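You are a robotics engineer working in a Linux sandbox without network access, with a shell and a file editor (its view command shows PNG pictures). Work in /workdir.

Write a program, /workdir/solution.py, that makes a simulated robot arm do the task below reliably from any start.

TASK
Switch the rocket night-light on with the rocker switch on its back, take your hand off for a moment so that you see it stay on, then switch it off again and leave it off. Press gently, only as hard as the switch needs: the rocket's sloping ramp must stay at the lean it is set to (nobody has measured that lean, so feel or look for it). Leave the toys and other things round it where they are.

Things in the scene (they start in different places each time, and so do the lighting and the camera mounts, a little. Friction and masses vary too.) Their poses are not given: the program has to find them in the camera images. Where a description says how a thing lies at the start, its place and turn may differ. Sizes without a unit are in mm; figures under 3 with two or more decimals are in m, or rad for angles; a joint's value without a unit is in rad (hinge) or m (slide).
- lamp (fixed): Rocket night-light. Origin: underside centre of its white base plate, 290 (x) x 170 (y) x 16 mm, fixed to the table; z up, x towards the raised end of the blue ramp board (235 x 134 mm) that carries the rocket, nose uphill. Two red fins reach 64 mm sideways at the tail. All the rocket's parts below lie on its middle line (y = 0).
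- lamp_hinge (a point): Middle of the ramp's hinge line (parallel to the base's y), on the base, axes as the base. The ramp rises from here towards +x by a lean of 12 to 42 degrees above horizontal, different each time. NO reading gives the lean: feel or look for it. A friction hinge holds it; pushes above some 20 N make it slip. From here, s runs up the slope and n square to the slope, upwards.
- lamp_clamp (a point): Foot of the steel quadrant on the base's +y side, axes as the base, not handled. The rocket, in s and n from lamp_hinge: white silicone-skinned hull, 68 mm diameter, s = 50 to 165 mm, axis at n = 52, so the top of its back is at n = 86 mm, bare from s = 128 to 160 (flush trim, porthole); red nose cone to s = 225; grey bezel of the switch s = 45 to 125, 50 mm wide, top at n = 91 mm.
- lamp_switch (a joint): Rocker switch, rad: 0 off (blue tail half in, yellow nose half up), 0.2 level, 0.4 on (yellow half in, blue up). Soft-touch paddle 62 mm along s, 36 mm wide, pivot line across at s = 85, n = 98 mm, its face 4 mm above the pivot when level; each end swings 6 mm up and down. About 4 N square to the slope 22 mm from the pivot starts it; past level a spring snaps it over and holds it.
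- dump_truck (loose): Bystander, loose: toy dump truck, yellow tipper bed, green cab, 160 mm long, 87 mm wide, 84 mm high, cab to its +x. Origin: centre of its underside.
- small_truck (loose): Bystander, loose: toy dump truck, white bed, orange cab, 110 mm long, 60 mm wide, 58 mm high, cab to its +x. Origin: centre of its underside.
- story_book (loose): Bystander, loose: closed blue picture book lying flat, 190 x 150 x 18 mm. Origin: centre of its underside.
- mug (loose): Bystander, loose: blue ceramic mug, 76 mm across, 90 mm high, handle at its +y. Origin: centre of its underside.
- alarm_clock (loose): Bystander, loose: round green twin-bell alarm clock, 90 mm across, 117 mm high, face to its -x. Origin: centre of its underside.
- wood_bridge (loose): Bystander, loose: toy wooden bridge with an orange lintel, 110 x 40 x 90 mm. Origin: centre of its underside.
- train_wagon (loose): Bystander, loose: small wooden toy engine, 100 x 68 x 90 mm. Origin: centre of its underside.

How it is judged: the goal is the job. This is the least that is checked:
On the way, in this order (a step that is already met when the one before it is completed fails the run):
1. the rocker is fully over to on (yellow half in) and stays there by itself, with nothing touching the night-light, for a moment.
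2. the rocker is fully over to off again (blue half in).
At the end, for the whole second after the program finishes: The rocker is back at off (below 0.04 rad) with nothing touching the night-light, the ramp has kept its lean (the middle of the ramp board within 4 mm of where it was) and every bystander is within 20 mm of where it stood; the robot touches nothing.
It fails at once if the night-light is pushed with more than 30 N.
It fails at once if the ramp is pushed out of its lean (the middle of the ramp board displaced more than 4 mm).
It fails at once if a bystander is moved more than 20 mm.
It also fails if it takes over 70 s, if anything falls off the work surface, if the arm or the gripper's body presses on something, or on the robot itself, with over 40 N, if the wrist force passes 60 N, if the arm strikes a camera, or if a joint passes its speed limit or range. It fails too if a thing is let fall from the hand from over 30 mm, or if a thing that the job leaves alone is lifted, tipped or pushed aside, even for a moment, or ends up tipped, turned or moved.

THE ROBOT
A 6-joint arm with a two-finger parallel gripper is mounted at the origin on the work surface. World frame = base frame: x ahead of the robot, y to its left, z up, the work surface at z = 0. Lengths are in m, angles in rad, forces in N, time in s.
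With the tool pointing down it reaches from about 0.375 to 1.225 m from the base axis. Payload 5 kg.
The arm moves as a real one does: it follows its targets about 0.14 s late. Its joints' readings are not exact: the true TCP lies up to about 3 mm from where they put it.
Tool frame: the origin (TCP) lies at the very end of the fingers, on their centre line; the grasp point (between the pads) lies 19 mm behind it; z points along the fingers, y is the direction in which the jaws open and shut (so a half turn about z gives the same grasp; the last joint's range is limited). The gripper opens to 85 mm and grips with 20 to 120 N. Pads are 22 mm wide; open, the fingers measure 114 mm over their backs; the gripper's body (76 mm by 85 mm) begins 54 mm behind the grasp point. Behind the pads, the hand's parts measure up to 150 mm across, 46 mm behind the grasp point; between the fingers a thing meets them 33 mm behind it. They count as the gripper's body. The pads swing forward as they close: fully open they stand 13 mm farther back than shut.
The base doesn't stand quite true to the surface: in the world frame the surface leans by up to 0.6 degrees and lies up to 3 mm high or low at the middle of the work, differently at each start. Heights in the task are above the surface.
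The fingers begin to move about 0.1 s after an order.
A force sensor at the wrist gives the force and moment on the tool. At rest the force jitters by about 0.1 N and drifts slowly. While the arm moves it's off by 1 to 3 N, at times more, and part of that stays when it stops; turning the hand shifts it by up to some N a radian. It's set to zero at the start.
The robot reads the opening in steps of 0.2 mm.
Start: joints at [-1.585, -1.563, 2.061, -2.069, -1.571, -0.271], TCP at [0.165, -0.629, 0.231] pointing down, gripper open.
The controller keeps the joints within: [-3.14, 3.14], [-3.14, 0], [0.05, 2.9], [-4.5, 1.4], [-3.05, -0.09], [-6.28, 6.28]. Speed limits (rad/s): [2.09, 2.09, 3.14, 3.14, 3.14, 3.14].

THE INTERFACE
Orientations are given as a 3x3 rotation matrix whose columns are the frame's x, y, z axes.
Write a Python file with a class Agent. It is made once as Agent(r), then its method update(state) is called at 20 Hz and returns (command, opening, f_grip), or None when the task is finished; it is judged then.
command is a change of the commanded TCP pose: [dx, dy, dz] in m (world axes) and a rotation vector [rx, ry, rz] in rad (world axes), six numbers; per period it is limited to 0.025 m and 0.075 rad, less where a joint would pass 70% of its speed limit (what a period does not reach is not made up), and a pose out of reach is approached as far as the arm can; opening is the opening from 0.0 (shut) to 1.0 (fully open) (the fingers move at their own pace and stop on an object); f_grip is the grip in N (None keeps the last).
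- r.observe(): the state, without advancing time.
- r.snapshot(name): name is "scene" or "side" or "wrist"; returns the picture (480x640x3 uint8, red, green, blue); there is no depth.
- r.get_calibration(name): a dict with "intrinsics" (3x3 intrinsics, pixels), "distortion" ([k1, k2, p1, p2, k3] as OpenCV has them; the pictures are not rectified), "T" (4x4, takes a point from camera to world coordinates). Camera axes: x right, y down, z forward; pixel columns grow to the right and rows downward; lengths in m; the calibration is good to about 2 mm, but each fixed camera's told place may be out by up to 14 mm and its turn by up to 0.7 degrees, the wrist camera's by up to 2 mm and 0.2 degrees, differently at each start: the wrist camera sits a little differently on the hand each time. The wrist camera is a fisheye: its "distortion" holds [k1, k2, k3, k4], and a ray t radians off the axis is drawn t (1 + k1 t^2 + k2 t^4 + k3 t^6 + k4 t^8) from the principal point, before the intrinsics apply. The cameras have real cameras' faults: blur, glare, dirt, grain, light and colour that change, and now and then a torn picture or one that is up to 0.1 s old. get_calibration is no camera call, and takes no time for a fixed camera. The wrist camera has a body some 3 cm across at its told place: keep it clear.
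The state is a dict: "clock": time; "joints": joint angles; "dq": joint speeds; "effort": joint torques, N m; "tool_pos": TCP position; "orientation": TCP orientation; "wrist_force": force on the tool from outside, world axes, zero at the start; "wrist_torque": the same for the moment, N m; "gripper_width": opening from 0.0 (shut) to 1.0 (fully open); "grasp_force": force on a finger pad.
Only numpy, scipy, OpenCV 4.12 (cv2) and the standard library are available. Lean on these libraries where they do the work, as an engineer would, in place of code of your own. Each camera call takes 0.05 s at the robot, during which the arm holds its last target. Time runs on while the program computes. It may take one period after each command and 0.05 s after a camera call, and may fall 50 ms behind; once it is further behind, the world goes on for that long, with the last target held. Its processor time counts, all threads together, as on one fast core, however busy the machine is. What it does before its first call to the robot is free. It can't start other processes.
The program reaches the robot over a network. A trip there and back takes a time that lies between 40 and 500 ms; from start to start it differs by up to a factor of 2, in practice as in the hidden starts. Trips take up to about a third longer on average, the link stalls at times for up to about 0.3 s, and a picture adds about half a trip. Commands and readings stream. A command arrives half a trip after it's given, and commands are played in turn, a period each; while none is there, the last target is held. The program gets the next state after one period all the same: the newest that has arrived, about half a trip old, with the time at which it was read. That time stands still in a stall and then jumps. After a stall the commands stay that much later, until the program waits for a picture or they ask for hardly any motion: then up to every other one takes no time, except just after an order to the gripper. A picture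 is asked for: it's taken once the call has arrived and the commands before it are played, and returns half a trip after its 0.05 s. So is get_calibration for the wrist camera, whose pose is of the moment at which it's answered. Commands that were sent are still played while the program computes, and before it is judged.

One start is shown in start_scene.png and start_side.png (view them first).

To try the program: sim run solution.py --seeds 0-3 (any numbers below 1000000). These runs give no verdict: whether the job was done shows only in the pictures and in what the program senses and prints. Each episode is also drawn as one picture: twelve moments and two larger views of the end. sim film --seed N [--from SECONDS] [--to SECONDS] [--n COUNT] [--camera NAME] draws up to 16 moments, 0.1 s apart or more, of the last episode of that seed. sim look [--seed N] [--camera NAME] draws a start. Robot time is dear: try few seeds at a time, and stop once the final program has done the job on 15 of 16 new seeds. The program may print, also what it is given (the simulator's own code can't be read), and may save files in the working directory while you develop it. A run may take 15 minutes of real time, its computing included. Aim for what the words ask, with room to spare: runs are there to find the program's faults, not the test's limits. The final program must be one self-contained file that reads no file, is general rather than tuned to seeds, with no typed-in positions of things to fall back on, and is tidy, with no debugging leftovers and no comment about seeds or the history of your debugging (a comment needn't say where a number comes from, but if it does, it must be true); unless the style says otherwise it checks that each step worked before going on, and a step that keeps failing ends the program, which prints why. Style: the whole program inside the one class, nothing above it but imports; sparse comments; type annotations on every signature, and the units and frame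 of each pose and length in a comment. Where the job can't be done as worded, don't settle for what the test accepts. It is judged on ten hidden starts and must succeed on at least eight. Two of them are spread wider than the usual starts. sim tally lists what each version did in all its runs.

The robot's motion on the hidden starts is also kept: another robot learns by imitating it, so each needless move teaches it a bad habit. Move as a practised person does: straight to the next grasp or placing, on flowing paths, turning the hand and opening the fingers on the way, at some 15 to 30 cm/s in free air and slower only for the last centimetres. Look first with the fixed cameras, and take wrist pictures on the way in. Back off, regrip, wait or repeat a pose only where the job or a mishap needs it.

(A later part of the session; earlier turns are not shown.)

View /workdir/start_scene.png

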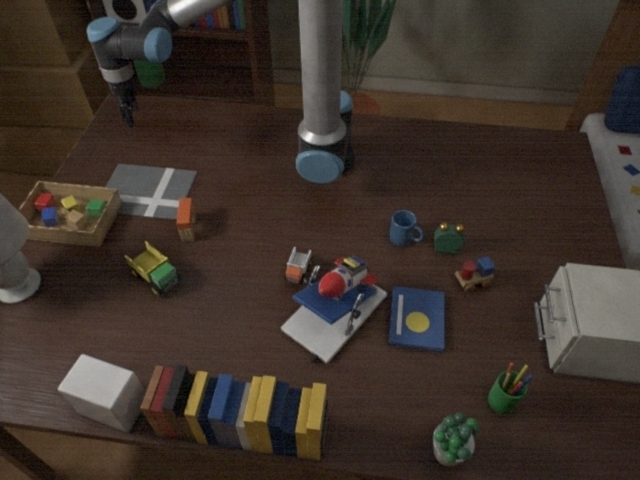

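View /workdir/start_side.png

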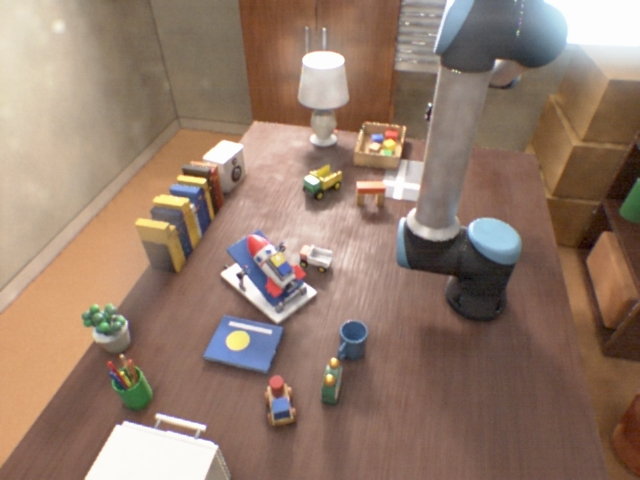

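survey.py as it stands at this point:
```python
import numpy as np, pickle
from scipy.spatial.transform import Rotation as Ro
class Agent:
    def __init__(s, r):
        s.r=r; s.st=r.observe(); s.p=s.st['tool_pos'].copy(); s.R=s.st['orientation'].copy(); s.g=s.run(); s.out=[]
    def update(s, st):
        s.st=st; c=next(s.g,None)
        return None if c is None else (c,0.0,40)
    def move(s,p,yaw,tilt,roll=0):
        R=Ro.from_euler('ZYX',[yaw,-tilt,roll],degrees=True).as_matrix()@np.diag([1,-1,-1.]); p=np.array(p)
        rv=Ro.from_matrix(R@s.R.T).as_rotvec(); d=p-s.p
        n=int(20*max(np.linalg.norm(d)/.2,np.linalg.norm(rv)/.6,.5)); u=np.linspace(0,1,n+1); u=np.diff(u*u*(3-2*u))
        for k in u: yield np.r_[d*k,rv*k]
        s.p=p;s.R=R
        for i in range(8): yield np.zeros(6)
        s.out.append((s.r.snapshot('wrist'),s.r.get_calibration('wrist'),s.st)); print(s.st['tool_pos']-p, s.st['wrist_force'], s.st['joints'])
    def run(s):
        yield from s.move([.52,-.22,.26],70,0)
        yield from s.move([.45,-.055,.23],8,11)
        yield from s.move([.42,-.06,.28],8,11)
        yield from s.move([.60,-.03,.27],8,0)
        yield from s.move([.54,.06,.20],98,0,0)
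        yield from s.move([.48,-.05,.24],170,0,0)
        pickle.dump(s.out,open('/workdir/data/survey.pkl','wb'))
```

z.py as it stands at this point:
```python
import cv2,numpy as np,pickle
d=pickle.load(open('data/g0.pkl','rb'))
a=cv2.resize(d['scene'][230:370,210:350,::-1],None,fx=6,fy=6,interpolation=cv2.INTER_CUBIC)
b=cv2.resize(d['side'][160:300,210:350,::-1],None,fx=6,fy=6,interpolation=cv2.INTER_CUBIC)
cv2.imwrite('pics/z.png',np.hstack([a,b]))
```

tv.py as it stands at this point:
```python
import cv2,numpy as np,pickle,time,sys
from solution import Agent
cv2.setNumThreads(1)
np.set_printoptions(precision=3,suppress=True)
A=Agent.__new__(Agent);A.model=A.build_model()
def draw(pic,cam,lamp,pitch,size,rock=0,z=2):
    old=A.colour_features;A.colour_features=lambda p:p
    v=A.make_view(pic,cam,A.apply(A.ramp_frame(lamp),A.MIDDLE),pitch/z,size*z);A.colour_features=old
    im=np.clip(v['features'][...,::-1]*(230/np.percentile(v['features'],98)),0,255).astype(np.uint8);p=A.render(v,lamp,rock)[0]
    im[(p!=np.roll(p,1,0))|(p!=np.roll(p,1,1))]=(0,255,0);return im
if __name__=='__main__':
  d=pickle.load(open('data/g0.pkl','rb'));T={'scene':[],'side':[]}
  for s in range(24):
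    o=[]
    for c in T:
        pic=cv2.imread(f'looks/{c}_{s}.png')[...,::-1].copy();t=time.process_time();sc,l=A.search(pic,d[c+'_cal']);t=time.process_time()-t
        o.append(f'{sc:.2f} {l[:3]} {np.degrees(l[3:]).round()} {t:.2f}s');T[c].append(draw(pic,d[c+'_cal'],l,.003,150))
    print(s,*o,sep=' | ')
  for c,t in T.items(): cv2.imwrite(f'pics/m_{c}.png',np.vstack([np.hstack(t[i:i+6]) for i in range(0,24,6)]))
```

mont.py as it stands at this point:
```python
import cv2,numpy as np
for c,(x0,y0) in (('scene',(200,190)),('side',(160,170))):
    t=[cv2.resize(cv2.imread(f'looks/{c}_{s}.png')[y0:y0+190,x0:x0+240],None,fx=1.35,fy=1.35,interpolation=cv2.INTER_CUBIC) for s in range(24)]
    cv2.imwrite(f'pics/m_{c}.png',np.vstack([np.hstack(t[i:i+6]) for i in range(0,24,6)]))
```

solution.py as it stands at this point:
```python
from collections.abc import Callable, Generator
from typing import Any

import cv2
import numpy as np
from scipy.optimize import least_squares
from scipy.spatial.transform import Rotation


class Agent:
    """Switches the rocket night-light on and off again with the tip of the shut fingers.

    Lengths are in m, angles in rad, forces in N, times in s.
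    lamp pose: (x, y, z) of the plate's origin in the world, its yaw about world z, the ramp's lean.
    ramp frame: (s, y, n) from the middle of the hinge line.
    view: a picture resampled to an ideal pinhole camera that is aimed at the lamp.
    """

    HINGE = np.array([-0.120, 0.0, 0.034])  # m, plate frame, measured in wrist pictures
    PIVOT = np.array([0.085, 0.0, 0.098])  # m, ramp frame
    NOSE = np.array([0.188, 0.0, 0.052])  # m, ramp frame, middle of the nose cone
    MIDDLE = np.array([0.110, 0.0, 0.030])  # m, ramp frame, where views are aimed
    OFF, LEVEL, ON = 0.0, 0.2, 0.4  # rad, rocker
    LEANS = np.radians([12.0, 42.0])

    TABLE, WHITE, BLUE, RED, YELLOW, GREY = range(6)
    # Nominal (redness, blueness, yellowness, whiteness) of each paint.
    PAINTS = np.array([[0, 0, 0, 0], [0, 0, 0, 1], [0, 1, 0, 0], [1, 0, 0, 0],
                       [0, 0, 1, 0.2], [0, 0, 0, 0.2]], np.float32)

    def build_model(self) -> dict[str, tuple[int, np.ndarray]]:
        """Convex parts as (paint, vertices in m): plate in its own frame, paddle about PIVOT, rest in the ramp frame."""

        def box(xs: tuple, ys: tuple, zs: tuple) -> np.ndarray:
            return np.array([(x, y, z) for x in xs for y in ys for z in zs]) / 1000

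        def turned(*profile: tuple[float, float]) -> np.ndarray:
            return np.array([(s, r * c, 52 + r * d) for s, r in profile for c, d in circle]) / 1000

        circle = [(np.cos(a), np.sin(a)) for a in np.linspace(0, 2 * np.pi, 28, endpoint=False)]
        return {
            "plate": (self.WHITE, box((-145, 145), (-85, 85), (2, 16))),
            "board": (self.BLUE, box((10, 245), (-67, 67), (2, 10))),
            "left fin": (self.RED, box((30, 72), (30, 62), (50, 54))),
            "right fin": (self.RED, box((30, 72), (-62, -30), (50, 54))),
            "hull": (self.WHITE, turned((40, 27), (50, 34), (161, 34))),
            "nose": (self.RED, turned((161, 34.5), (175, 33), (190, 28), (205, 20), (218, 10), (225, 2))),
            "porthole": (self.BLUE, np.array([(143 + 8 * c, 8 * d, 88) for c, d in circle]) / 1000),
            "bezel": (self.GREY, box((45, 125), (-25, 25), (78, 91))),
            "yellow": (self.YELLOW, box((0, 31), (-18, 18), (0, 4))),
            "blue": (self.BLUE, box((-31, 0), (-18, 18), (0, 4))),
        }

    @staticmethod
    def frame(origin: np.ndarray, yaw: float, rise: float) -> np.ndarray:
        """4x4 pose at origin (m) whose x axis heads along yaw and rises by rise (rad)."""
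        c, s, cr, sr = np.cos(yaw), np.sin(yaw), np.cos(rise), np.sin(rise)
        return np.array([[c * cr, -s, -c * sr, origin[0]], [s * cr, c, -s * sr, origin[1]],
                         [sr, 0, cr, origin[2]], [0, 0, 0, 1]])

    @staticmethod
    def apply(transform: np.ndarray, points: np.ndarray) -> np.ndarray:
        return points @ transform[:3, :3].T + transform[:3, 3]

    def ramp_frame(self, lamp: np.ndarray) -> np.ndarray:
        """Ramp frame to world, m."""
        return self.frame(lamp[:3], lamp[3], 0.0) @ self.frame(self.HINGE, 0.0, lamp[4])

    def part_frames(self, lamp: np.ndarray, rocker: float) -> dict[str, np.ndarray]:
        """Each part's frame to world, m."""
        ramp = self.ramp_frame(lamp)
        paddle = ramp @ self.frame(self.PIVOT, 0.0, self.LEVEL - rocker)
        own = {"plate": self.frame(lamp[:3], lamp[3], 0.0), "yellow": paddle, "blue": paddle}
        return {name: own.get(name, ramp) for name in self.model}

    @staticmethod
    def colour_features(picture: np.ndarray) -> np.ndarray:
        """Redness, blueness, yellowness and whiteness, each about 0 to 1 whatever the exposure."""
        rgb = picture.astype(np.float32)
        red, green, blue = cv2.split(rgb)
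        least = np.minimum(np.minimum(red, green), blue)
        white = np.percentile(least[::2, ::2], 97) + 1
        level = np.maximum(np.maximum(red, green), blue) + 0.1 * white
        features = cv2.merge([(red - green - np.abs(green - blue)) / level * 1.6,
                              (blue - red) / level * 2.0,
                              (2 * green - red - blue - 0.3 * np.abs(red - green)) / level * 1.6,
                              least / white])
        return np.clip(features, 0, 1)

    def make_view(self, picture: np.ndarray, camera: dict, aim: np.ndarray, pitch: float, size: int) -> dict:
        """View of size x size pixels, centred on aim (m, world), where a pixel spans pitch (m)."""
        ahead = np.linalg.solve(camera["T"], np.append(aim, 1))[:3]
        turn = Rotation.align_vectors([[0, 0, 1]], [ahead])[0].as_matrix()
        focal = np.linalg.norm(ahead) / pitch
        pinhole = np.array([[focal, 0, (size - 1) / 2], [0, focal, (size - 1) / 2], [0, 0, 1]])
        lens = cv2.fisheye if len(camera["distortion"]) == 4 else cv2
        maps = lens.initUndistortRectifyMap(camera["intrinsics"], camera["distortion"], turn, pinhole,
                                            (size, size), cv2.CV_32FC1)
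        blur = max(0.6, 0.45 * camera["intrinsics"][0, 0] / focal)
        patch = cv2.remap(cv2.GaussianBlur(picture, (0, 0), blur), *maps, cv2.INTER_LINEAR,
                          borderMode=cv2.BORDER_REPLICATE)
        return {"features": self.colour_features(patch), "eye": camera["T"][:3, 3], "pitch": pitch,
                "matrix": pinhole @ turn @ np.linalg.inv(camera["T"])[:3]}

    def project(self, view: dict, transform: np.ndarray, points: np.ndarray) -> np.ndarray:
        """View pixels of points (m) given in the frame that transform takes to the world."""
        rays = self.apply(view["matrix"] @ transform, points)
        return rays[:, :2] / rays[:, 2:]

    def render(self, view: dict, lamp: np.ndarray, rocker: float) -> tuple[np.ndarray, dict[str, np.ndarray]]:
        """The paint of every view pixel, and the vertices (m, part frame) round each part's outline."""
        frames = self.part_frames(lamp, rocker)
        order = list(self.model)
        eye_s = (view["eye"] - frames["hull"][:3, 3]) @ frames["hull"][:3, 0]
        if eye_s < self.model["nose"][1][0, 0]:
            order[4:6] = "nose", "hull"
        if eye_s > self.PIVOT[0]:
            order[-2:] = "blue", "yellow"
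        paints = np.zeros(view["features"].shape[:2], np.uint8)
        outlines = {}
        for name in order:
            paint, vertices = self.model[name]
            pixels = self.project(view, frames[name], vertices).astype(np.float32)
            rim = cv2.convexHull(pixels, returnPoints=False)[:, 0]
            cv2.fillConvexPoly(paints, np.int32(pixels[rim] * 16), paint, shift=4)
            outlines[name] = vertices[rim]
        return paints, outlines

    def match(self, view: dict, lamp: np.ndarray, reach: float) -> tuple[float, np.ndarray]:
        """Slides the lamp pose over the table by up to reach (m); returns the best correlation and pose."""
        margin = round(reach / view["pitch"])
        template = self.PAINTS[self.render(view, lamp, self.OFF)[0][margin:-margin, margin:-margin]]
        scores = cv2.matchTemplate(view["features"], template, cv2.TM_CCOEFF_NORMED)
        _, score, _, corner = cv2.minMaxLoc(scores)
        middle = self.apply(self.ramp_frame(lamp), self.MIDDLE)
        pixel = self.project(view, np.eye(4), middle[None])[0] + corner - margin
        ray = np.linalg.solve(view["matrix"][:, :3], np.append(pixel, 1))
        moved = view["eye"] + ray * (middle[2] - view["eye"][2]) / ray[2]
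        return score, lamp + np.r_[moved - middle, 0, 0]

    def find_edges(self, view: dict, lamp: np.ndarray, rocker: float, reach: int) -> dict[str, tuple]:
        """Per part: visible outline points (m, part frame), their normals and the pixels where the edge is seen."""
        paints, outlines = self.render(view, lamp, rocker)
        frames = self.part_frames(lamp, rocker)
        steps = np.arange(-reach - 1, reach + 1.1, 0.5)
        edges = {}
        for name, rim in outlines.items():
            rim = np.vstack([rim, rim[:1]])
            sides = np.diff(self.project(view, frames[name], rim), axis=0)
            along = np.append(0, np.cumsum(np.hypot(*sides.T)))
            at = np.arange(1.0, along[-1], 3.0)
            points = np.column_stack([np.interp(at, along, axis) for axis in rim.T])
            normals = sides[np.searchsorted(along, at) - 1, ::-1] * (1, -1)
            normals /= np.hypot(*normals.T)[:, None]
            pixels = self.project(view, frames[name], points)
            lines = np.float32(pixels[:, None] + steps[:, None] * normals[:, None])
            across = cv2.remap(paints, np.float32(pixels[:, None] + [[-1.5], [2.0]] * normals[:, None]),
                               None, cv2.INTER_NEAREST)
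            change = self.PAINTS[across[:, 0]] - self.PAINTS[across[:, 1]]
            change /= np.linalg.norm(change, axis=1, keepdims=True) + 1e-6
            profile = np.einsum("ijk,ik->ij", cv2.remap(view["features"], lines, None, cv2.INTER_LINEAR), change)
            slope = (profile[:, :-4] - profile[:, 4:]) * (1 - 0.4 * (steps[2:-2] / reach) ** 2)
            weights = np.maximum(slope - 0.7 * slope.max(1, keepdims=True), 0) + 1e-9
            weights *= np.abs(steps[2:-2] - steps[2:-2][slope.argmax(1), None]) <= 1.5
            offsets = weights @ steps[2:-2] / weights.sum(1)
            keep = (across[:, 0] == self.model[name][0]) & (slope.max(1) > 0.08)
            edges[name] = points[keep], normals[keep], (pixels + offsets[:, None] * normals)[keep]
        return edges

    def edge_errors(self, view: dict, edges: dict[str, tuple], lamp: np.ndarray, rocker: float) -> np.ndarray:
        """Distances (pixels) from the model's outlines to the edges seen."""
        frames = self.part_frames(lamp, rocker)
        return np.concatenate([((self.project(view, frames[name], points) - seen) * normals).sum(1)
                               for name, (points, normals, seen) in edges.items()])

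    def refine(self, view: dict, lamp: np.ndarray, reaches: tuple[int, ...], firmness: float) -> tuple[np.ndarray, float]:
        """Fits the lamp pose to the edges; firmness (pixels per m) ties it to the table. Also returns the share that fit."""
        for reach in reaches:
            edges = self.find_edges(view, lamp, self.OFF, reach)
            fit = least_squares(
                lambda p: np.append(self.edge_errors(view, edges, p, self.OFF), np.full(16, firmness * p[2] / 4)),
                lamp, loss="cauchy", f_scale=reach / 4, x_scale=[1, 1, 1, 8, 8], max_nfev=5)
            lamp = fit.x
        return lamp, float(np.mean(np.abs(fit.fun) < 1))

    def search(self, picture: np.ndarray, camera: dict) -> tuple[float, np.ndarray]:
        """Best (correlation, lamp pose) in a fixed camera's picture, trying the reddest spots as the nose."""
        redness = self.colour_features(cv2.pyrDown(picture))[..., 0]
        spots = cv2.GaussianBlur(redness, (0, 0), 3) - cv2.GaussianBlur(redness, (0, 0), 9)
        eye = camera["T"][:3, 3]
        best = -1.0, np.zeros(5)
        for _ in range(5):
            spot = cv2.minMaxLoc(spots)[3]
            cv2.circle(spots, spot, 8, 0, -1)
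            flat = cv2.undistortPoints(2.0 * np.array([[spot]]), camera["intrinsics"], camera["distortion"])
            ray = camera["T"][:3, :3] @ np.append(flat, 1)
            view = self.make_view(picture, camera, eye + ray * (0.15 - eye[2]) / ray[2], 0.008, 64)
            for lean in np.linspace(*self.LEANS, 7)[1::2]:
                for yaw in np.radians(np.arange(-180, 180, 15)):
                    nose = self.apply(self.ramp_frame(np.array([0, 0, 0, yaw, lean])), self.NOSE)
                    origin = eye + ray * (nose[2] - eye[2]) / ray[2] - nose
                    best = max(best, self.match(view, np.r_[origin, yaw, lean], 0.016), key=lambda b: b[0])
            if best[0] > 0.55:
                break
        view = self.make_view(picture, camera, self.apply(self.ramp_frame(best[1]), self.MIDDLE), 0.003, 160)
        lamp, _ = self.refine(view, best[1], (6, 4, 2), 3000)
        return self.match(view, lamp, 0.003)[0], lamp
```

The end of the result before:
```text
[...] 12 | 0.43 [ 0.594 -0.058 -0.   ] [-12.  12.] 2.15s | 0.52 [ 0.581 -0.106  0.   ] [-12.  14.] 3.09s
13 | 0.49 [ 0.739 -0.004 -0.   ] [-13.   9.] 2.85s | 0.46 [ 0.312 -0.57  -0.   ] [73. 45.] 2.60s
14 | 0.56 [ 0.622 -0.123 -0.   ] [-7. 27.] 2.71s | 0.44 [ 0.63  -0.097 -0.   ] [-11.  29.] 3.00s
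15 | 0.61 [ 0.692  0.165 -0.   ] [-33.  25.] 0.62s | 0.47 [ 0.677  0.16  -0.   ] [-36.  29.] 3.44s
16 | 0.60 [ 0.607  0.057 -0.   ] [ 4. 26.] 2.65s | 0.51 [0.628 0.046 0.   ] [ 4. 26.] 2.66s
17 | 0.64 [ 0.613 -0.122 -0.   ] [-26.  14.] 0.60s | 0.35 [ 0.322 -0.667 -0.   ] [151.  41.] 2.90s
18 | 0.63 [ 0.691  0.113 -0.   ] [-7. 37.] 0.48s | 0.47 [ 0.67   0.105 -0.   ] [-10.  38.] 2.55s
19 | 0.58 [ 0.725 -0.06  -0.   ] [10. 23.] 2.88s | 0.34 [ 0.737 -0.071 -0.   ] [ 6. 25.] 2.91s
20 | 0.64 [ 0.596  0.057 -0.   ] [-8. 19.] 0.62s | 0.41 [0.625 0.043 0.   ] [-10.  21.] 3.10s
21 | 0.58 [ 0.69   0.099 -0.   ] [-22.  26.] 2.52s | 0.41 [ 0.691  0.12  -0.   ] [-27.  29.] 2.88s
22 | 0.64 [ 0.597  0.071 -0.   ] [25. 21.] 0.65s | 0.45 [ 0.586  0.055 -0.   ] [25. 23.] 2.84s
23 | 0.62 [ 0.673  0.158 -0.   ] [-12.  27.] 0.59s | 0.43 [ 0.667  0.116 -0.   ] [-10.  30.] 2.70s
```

```bash
cd /workdir; cat > tw.py <<'E'
from tv import *
from scipy.optimize import least_squares
o=pickle.load(open('data/survey.pkl','rb'))
l0=np.array([.59,-.03,0,np.radians(8.7),np.radians(27)])
ims=[]
for i in (0,1,2,3):
    v=A.make_view(o[i][0],o[i][1],A.apply(A.ramp_frame(l0),A.MIDDLE),.00125,300)
    t=time.process_time();l,q=A.refine(v,l0,(8,4,2,2),500);print(l,np.degrees(l[3:]),q,time.process_time()-t)
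    e=A.find_edges(v,l,0,3)
    print({k:(len(x[0]),A.edge_errors(v,{k:x},l,0).mean().round(2).item()) for k,x in e.items() if len(x[0])})
    ims.append(np.vstack([draw(o[i][0],o[i][1],l,.00125,300),cv2.resize(np.uint8(v['features'][...,[1,2,0]]*255),(600,600))]))
cv2.imwrite('pics/z.png',np.hstack(ims[:3]))
E
OMP_NUM_THREADS=1 python3 tw.py
```

View /workdir/pics/z.png

```text
[ 0.593 -0.031  0.008  0.156  0.482] [ 8.912 27.61 ] 0.7737642585551331 0.08239356600000014
{'plate': (94, 0.5), 'board': (123, 0.14), 'left fin': (16, -1.19), 'right fin': (30, -1.25), 'hull': (43, 0.34), 'nose': (73, -0.94), 'porthole': (16, -0.78), 'bezel': (61, 0.46), 'blue': (26, 0.06), 'yellow': (42, -0.02)}
[ 0.595 -0.028  0.004  0.149  0.493] [ 8.532 28.269] 0.7076923076923077 0.05517494299999992
{'plate': (61, -0.5), 'board': (137, 0.44), 'left fin': (23, -1.27), 'right fin': (24, -1.64), 'hull': (66, 0.65), 'nose': (73, -1.16), 'porthole': (18, -0.87), 'bezel': (49, -0.35), 'blue': (29, -0.3), 'yellow': (46, -0.23)}
[ 0.592 -0.028  0.008  0.146  0.474] [ 8.369 27.163] 0.6760828625235404 0.05221948900000006
{'plate': (93, 0.57), 'board': (133, 0.51), 'left fin': (24, -0.7), 'right fin': (19, -1.12), 'hull': (76, 1.24), 'nose': (69, -1.0), 'porthole': (17, -0.23), 'bezel': (37, -0.06), 'blue': (29, 0.01), 'yellow': (46, -0.3)}
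[ 0.602 -0.028 -0.002  0.149  0.528] [ 8.51  30.275] 0.8432432432432433 0.052631101000000236
{'plate': (45, -0.05), 'board': (164, 0.29), 'left fin': (10, -0.52), 'right fin': (8, -1.11), 'hull': (27, -0.23), 'nose': (78, -0.62), 'porthole': (7, 0.01), 'bezel': (20, -0.1), 'yellow': (3, -0.11)}
```

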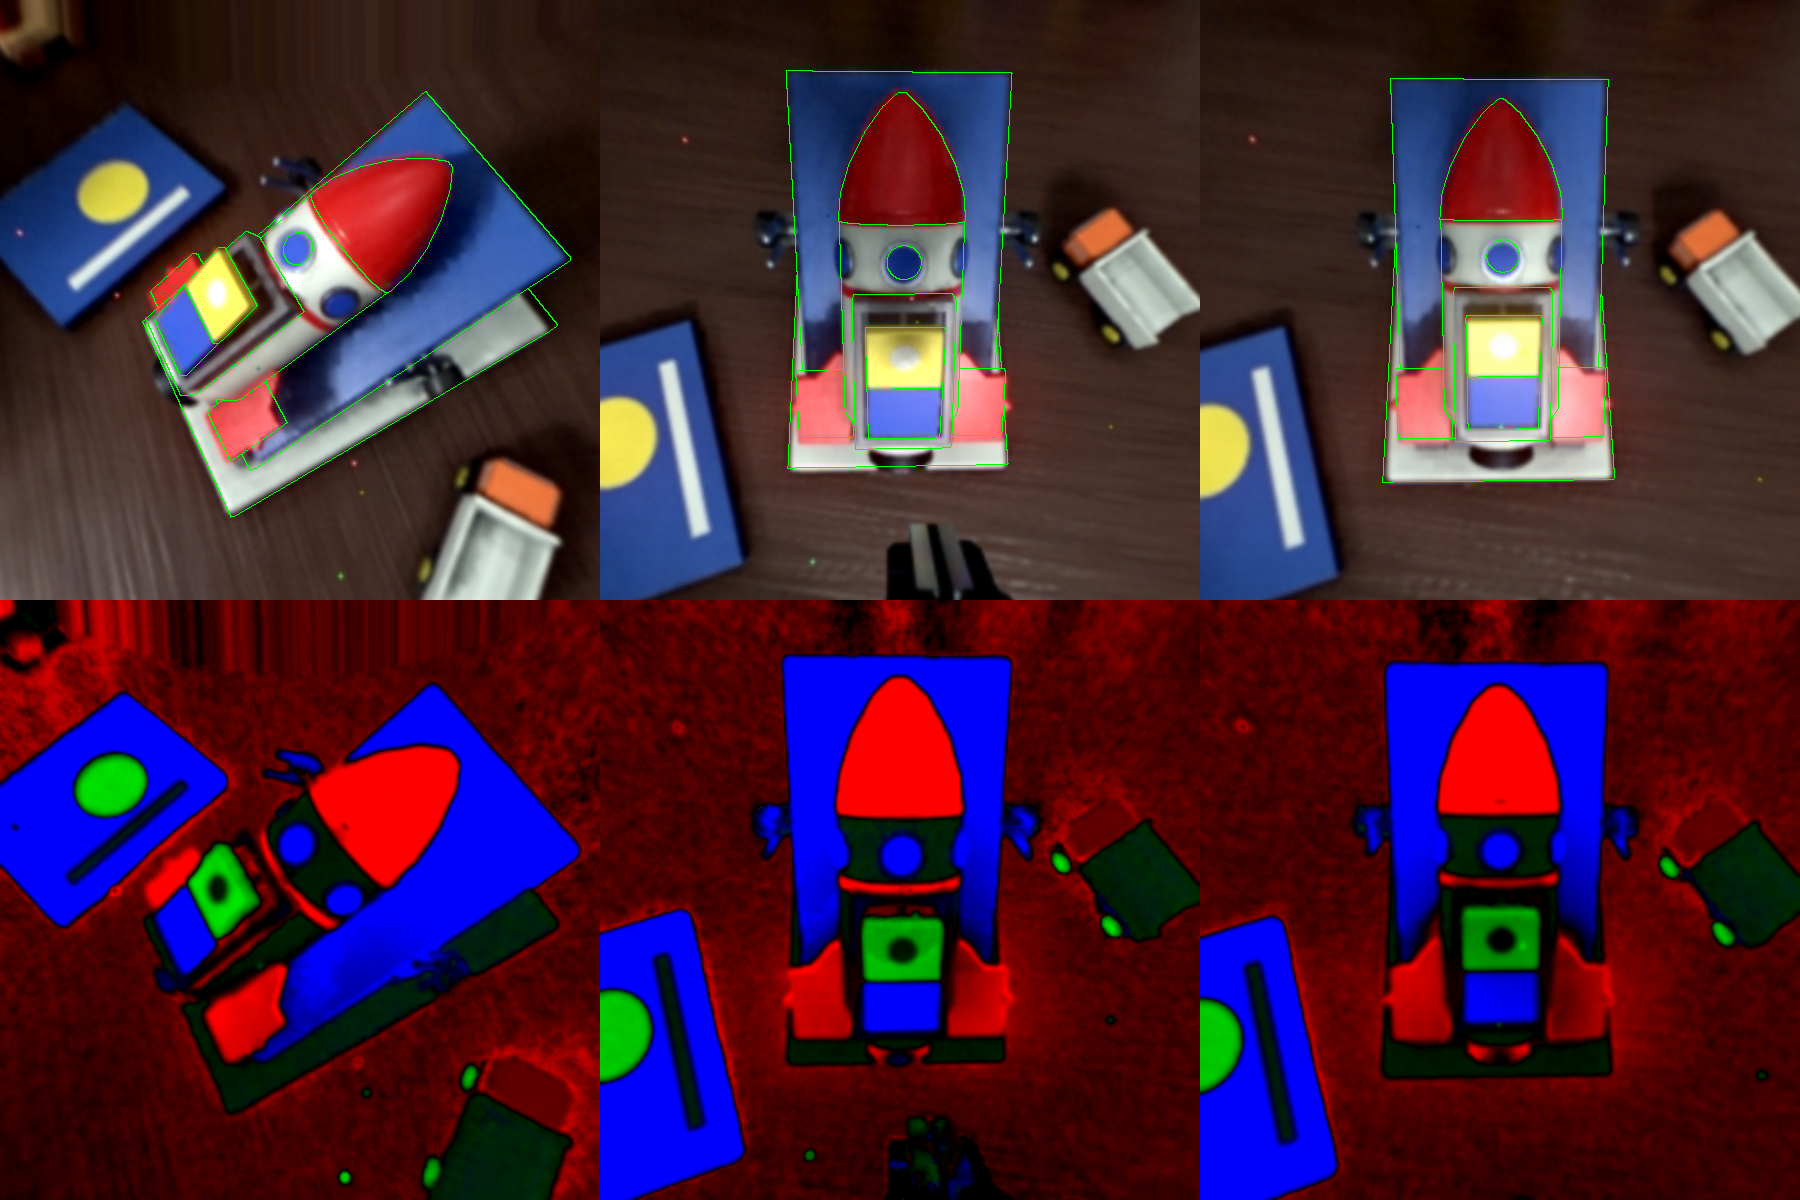

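```bash
cd /workdir; python3 - <<'E'
s=open('solution.py').read()
a=s.index('    @staticmethod\n    def colour_features');b=s.index('    def project(')
s=s[:a]+'''    @staticmethod
    def colour_features(picture: np.ndarray) -> np.ndarray:
        """Redness, blueness, yellowness and whiteness above the background's, each 0 to 1 whatever the exposure."""
        red, green, blue = cv2.split(picture.astype(np.float32))
        least = np.minimum(np.minimum(red, green), blue)
        level = np.maximum(np.maximum(red, green), blue) + 0.2 * least.mean() + 1
        features = cv2.merge([(red - green - np.abs(green - blue)) / level, (blue - red) / level,
                              (2 * green - red - blue) / level, least])
        sample = features[::3, ::3].reshape(-1, 4)
        usual, high = np.percentile(sample, [50, 99], axis=0).astype(np.float32)
        floor = np.maximum(usual, np.float32([0, -0.05, 0.08, 0]))
        return np.clip((features - floor) / np.maximum(high - floor, np.float32([0.15, 0.15, 0.4, 10])), 0, 1)

    @staticmethod
    def aim_view(eye: np.ndarray, aim: np.ndarray, pitch: float, size: int) -> dict:
        """Upright view from eye at aim (m, world), size pixels square, a pixel spanning pitch (m) there."""
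        ahead = aim - eye
        focal = np.linalg.norm(ahead) / pitch
        heading, dip = np.arctan2(ahead[1], ahead[0]), np.arctan2(-ahead[2], np.hypot(*ahead[:2]))
        forward, left, up = Agent.frame(eye, heading, -dip)[:3, :3].T
        turn = np.array([-left, -up, forward])
        pinhole = np.array([[focal, 0, (size - 1) / 2], [0, focal, (size - 1) / 2], [0, 0, 1]])
        return {"eye": eye, "pitch": pitch, "size": size, "heading": heading, "dip": dip, "turn": turn,
                "pinhole": pinhole, "matrix": pinhole @ np.column_stack([turn, -turn @ eye])}

    def make_view(self, picture: np.ndarray, camera: dict, aim: np.ndarray, pitch: float, size: int) -> dict:
        """As aim_view (m, world), filled from the camera's picture."""
        view = self.aim_view(camera["T"][:3, 3], aim, pitch, size)
        lens = cv2.fisheye if len(camera["distortion"]) == 4 else cv2
        maps = lens.initUndistortRectifyMap(camera["intrinsics"], camera["distortion"], view["turn"] @ camera["T"][:3, :3],
                                            view["pinhole"], (size, size), cv2.CV_32FC1)
        blur = max(0.6, 0.45 * camera["intrinsics"][0, 0] / view["pinhole"][0, 0])
        patch = cv2.remap(cv2.GaussianBlur(picture, (0, 0), blur), *maps, cv2.INTER_LINEAR,
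                          borderMode=cv2.BORDER_REPLICATE)
        colours = cv2.transform(np.float32(patch) / (patch.std() + 1), self.OPPONENTS)
        return view | {"features": self.colour_features(patch), "colours": colours}

'''+s[b:]
s=s.replace('np.zeros(view["features"].shape[:2], np.uint8)','np.zeros((view["size"], view["size"]), np.uint8)')
s=s.replace('''[0, 0, 1, 0.2], [0, 0, 0, 0.2]], np.float32)
''','''[0, 0, 1, 0.2], [0, 0, 0, 0.2]], np.float32)
    OPPONENTS = np.array([[0.7, -0.7, 0], [0.4, 0.4, -0.8], [0.2, 0.2, 0.2]])
    DIPS = np.radians(np.arange(30, 71, 10))
''')
s=s.replace('''        edges = {}
''','''        palette = np.array([cv2.mean(view["colours"], np.uint8(paints == paint))[:3] for paint in range(len(self.PAINTS))])
        edges = {}
''')
s=s.replace('change = self.PAINTS[across[:, 0]] - self.PAINTS[across[:, 1]]','change = palette[across[:, 0]] - palette[across[:, 1]]')
s=s.replace('cv2.remap(view["features"], lines','cv2.remap(view["colours"], lines').replace('slope.max(1) > 0.08','slope.max(1) > 0.12')
a=s.index('    def search(')
s=s[:a]+'''    def build_templates(self) -> tuple[np.ndarray, np.ndarray]:
        """(yaw from the line of sight, lean) pairs and, per dip, their small pictures centred on the nose."""
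        poses = np.array([(yaw, lean) for yaw in np.radians(np.arange(-180, 180, 10))
                          for lean in np.linspace(*self.LEANS, 9)[1::2]])
        templates = []
        for dip in self.DIPS:
            view = self.aim_view(1.3 * np.array([-np.cos(dip), 0, np.sin(dip)]), np.zeros(3), 0.004, 132)
            for yaw, lean in poses:
                paints = self.render(view, self.lamp_by_nose(np.zeros(3), yaw, lean), self.OFF)[0]
                small = cv2.resize(self.PAINTS[paints], (44, 44), interpolation=cv2.INTER_AREA)
                templates.append(self.normalised(small))
        return poses, np.reshape(templates, (len(self.DIPS), len(poses), -1))

    @staticmethod
    def normalised(features: np.ndarray) -> np.ndarray:
        centred = (features - features.mean((0, 1))).ravel()
        return centred / (np.linalg.norm(centred) + 1e-6)

    def lamp_by_nose(self, nose: np.ndarray, yaw: float, lean: float) -> np.ndarray:
        """The lamp pose that has its NOSE at nose (m, world)."""
        return np.r_[nose - self.apply(self.ramp_frame(np.array([0, 0, 0, yaw, lean])), self.NOSE), yaw, lean]

    def search(self, picture: np.ndarray, camera: dict) -> tuple[float, np.ndarray]:
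        """Best (correlation, lamp pose) in a fixed camera's picture, trying the reddest spots as the nose."""
        redness = self.colour_features(cv2.pyrDown(picture))[..., 0]
        spots = cv2.GaussianBlur(redness, (0, 0), 2.5) - cv2.GaussianBlur(redness, (0, 0), 7)
        eye = camera["T"][:3, 3]
        found = []
        for _ in range(10):
            spot = cv2.minMaxLoc(spots)[3]
            cv2.circle(spots, spot, 6, 0, -1)
            flat = cv2.undistortPoints(2.0 * np.array([[spot]]), camera["intrinsics"], camera["distortion"])
            ray = camera["T"][:3, :3] @ np.append(flat, 1)
            view = self.make_view(picture, camera, eye + ray * (0.16 - eye[2]) / ray[2], 0.012, 46)
            shifts = np.array([self.normalised(view["features"][i:i + 44, j:j + 44]) for i in range(3) for j in range(3)])
            scores = (self.templates[np.abs(self.DIPS - view["dip"]).argmin()] @ shifts.T).max(1)
            yaw, lean = self.template_poses[scores.argmax()] + (view["heading"], 0)
            height = -self.lamp_by_nose(np.zeros(3), yaw, lean)[2]
            found.append((scores.max(), self.lamp_by_nose(eye + ray * (height - eye[2]) / ray[2], yaw, lean)))
        score, lamp = max(found, key=lambda f: f[0])
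        self.dbg = np.array([f[0] for f in found])
        view = self.make_view(picture, camera, self.apply(self.ramp_frame(lamp), self.MIDDLE), 0.003, 150)
        return score, self.refine(view, self.match(view, lamp, 0.018)[1], (5, 3, 2), 3000)[0]
'''
open('solution.py','w').write(s)
t=open('tv.py').read().replace('A.model=A.build_model()','A.model=A.build_model();A.template_poses,A.templates=A.build_templates()').replace("{t:.2f}s'","{t:.2f}s #{A.dbg.argmax()} {np.sort(A.dbg)[-2]:.2f}'")
open('tv.py','w').write(t)
E
cat > cal.py <<'E'
from tv import *
from scipy.optimize import least_squares
o=pickle.load(open('data/survey.pkl','rb'))
l=np.array([.593,-.029,0.004,np.radians(8.6),np.radians(28)])
V=[A.make_view(o[i][0],o[i][1],A.apply(A.ramp_frame(l),A.MIDDLE),.00125,300) for i in range(6)]
M0={k:v[1].copy() for k,v in A.model.items()};H0=A.HINGE.copy()
free={'board':'snS','left fin':'snSY','right fin':'snSY','nose':'sSR','porthole':'snR','hull':'S'}
idx=[(k,c) for k,v in free.items() for c in v]
def warp(k,p,x):
    p=p.copy();c=M0[k].mean(0)
    for (kk,ch),a in zip(idx,x):
        if kk!=k: continue
        if ch=='s':p[:,0]+=a
        if ch=='n':p[:,2]+=a
        if ch=='S':p[:,0]+=a*(p[:,0]-c[0])/(np.ptp(M0[k][:,0])/2)
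        if ch=='Y':p[:,1]+=a*np.sign(c[1])
        if ch=='R':p[:,1:]+=a*(p[:,1:]-c[1:])/(np.ptp(M0[k][:,1])/2)
    return p
for it in range(4):
    E=[A.find_edges(v,l,0,3) for v in V]
    for i in (3,4,5):
        k=o[i][1]
        for n,(p,nn,se) in E[i].items():
            q=A.apply(np.linalg.inv(k['T'])@A.part_frames(l,0)[n],p);m=q[:,1]/q[:,2]<.11;E[i][n]=(p[m],nn[m],se[m])
    h=A.HINGE.copy()
    def f(x):
        A.HINGE=h+[x[5],0,x[6]];r=[]
        for i,(v,e) in enumerate(zip(V,E)):
            r.append(A.edge_errors(v,{k:(warp(k,p,x[7:7+len(idx)]),n,s) for k,(p,n,s) in e.items()},x[:5]+np.r_[x[-18:].reshape(6,3)[i],0,0],0))
        return np.concatenate(r+[x[7:7+len(idx)]*300,x[-18:]*2000])
    r=least_squares(f,np.r_[l,np.zeros(2+len(idx)+18)],loss='soft_l1',f_scale=.5,x_scale=.001);x=r.x;f(x);l=x[:5]
    for k in free:A.model[k]=(A.model[k][0],warp(k,A.model[k][1],x[7:]))
    print(l,np.degrees(l[3:]),A.HINGE*1e3,np.median(abs(r.fun)))
print(x[-18:].reshape(6,3)*1e3)
for k in free:print(k,A.model[k][1].min(0)*1e3,A.model[k][1].max(0)*1e3)
cv2.imwrite('pics/z.png',np.vstack([np.hstack([draw(o[i][0],o[i][1],l,.0011,300) for i in r]) for r in((0,1,2),(3,4,5))]))
E
export OMP_NUM_THREADS=1; python3 cal.py; python3 tv.py
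```

View /workdir/pics/z.png

```text
[ 0.592 -0.029  0.001  0.15   0.51 ] [ 8.591 29.216] [-115.38    0.     34.83] 0.2662383586013586
[ 0.592 -0.03  -0.001  0.15   0.516] [ 8.585 29.547] [-114.037    0.      35.856] 0.22502029601944087
[ 0.592 -0.03  -0.001  0.15   0.517] [ 8.584 29.6  ] [-113.758    0.      36.132] 0.2221864713385647
[ 0.592 -0.03  -0.001  0.15   0.517] [ 8.586 29.633] [-113.621    0.      36.11 ] 0.22306220187503656
[[-1.172 -0.023  0.087]
 [ 0.034  0.75   0.38 ]
 [-0.244  0.728  0.414]
 [-0.117 -0.276 -0.558]
 [ 1.458 -2.41  -0.069]
 [ 1.292 -0.016 -0.388]]
board [ -1.321 -67.     -5.265] [243.905  67.      2.735]
left fin [23.433 31.235 52.341] [68.994 63.235 56.341]
right fin [ 22.91  -63.848  51.309] [ 68.319 -31.848  55.309]
nose [159.804 -34.44   17.56 ] [227.103  34.44   86.44 ]
porthole [133.861  -9.016  87.799] [149.861   9.016  87.799]
hull [ 31.67 -34.    18.  ] [175.753  34.     86.   ]
0 | 0.66 [ 0.686 -0.072 -0.   ] [-8. 32.] 0.12s #1 0.35 | 0.58 [ 0.682 -0.072 -0.   ] [-10.  35.] 0.11s #0 0.35
1 | 0.36 [ 0.598 -0.03  -0.   ] [-352.   25.] 0.11s #2 0.25 | 0.57 [ 0.586 -0.034  0.   ] [ 7. 26.] 0.10s #0 0.30
2 | 0.52 [ 0.575 -0.105 -0.   ] [-50.  26.] 0.11s #2 0.25 | 0.40 [ 0.568 -0.117 -0.   ] [-52.  28.] 0.11s #4 0.36
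3 | 0.56 [ 0.649  0.044 -0.   ] [-334.   10.] 0.10s #1 0.33 | 0.39 [ 0.339 -0.567  0.   ] [78. 41.] 0.10s #2 0.27
4 | 0.66 [ 0.724 -0.035 -0.   ] [-39.  26.] 0.11s #1 0.25 | 0.39 [ 0.419 -0.155  0.   ] [-244.   37.] 0.11s #7 0.36
5 | 0.48 [ 0.695  0.148 -0.   ] [-5. 10.] 0.12s #0 0.28 | 0.41 [ 0.689  0.166 -0.   ] [-4. 11.] 0.12s #2 0.36
6 | 0.70 [ 0.661  0.03  -0.   ] [-2. 38.] 0.12s #3 0.60 | 0.49 [ 0.654  0.064 -0.   ] [-7. 40.] 0.11s #0 0.32
7 | 0.62 [ 0.696 -0.085 -0.   ] [ 4. 23.] 0.39s #2 0.29 | 0.41 [ 0.714 -0.13   0.   ] [ 2. 24.] 0.10s #1 0.31
8 | 0.70 [ 0.695  0.141 -0.   ] [-336.   38.] 0.13s #1 0.70 | 0.46 [ 0.651  0.133 -0.   ] [23. 35.] 0.10s #0 0.43
9 | 0.65 [ 0.666  0.026 -0.   ] [-335.   29.] 0.09s #0 0.35 | 0.47 [ 0.652  0.026 -0.   ] [23. 32.] 0.09s #0 0.46
10 | 0.62 [ 0.715 -0.08  -0.   ] [-15.  23.] 0.09s #1 0.52 | 0.44 [ 0.719 -0.067 -0.   ] [-19.  26.] 0.11s #0 0.36
11 | 0.52 [ 0.662 -0.107 -0.   ] [-32.  18.] 0.13s #2 0.36 | 0.37 [ 0.682 -0.131  0.   ] [-29.  21.] 0.12s #1 0.32
12 | 0.33 [ 0.594 -0.058 -0.   ] [-12.  12.] 0.13s #0 0.23 | 0.46 [ 0.581 -0.106  0.   ] [-11.  14.] 0.13s #0 0.35
13 | 0.41 [ 0.739 -0.004 -0.   ] [-14.   9.] 0.13s #1 0.26 | 0.37 [ 0.309 -0.606  0.   ] [-233.   41.] 0.16s #0 0.37
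14 | 0.47 [ 0.622 -0.123 -0.   ] [-7. 27.] 0.11s #1 0.25 | 0.48 [ 0.63  -0.097 -0.   ] [-10.  29.] 0.12s #1 0.38
15 | 0.62 [ 0.693  0.165 -0.   ] [327.  25.] 0.11s #1 0.25 | 0.47 [ 0.677  0.161 -0.   ] [-36.  29.] 0.10s #1 0.32
16 | 0.61 [ 0.602  0.057 -0.   ] [-355.   25.] 0.11s #1 0.24 | 0.50 [0.628 0.046 0.   ] [ 4. 27.] 0.11s #0 0.32
17 | 0.56 [ 0.613 -0.122 -0.   ] [-26.  14.] 0.12s #3 0.28 | 0.41 [0.53  0.039 0.   ] [65. 42.] 0.11s #0 0.37
18 | 0.65 [ 0.699  0.113 -0.   ] [-6. 38.] 0.12s #1 0.51 | 0.48 [ 0.673  0.105 -0.   ] [-9. 38.] 0.11s #0 0.33
19 | 0.57 [ 0.726 -0.06  -0.   ] [-350.   23.] 0.11s #1 0.32 | 0.38 [ 0.353 -0.646  0.   ] [-251.   39.] 0.11s #3 0.34
20 | 0.67 [ 0.596  0.057 -0.   ] [-8. 19.] 0.10s #1 0.28 | 0.44 [0.625 0.043 0.   ] [-10.  21.] 0.11s #0 0.33
21 | 0.56 [ 0.69  0.1  -0.  ] [-22.  25.] 0.10s #0 0.45 | 0.45 [ 0.692  0.12  -0.   ] [-26.  29.] 0.12s #0 0.36
22 | 0.69 [ 0.597  0.071 -0.   ] [-335.   21.] 0.14s #1 0.35 | 0.40 [ 0.586  0.054 -0.   ] [25. 23.] 0.12s #0 0.39
23 | 0.67 [ 0.683  0.157 -0.   ] [349.  29.] 0.10s #2 0.33 | 0.43 [0.667 0.116 0.   ] [-10.  30.] 0.15s #0 0.14
```

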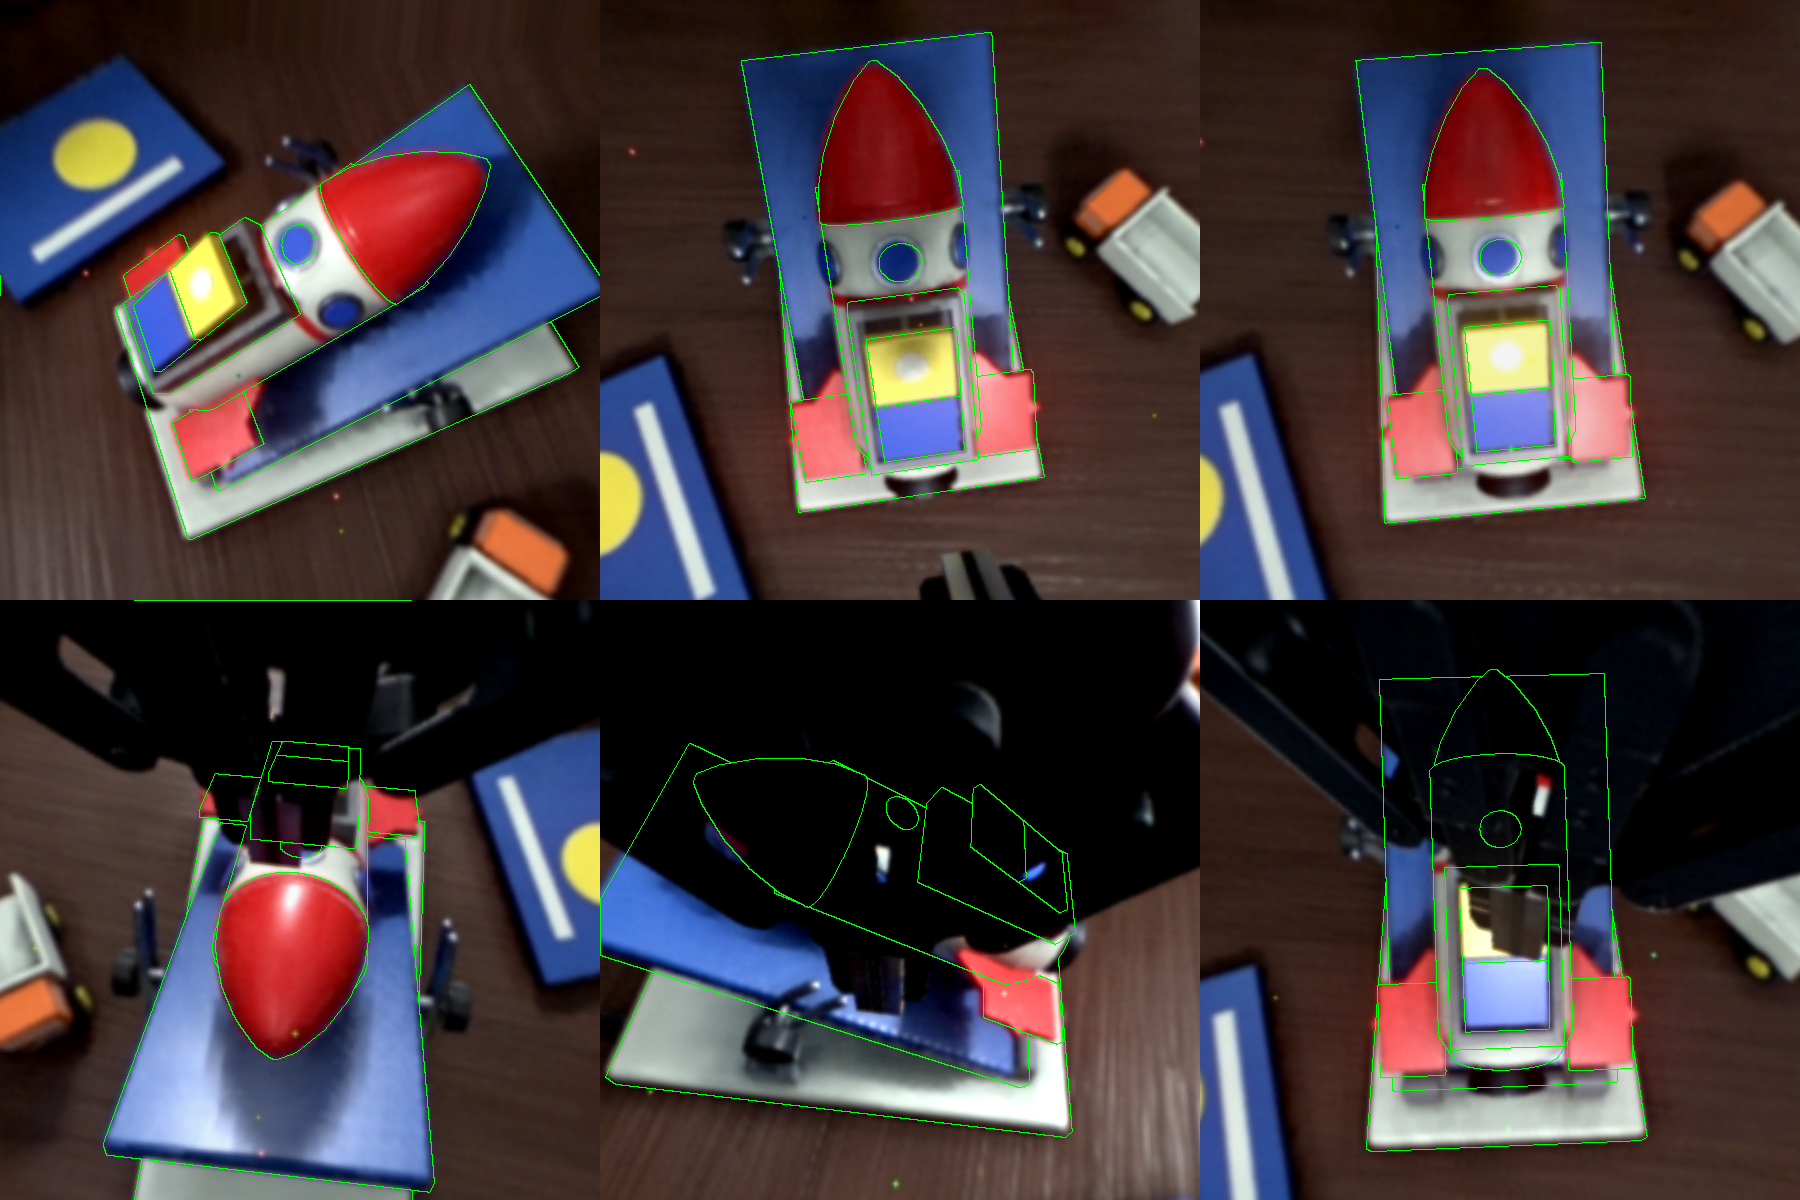

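```bash
cd /workdir; python3 - <<'E'
s=open('solution.py').read()
s=s.replace('[-0.120, 0.0, 0.034]','[-0.114, 0.0, 0.036]').replace('box((10, 245), (-67, 67), (2, 10))','box((9, 244), (-67, 67), (-4, 3))')
s=s.replace('box((30, 72), (30, 62), (50, 54))','box((23, 69), (30, 63), (51, 55))').replace('box((30, 72), (-62, -30), (50, 54))','box((23, 69), (-63, -30), (51, 55))')
s=s.replace('(50, 34), (161, 34))','(50, 34), (160, 34))').replace('turned((161, 34.5), (175, 33), (190, 28), (205, 20), (218, 10), (225, 2))','turned((160, 34.5), (175, 33), (191, 28), (206, 20.5), (219, 11), (226, 3))').replace('143 + 8 * c, 8 * d','142 + 8.5 * c, 8.5 * d')
open('solution.py','w').write(s)
E
cat > tf.py <<'E'
from tv import *
t=[]
for c,s in [('side',s) for s in (2,3,4,11,13,17,19,22)]+[('scene',s) for s in (1,12,13,5)]:
    p=cv2.imread(f'looks/{c}_{s}.png')[...,::-1].copy();x0,y0=(200,190) if c=='scene' else (160,170)
    q=cv2.GaussianBlur(p,(0,0),1)[y0:y0+190,x0:x0+240];f=A.colour_features(q)
    t.append(np.hstack([q[...,::-1],np.uint8(f[...,[1,2,0]]*255),np.uint8(f[...,[3,3,3]]*255)]))
cv2.imwrite('pics/z.png',np.hstack([np.vstack(t[:6]),np.vstack(t[6:])]))
E
python3 tf.py
```

View /workdir/pics/z.png

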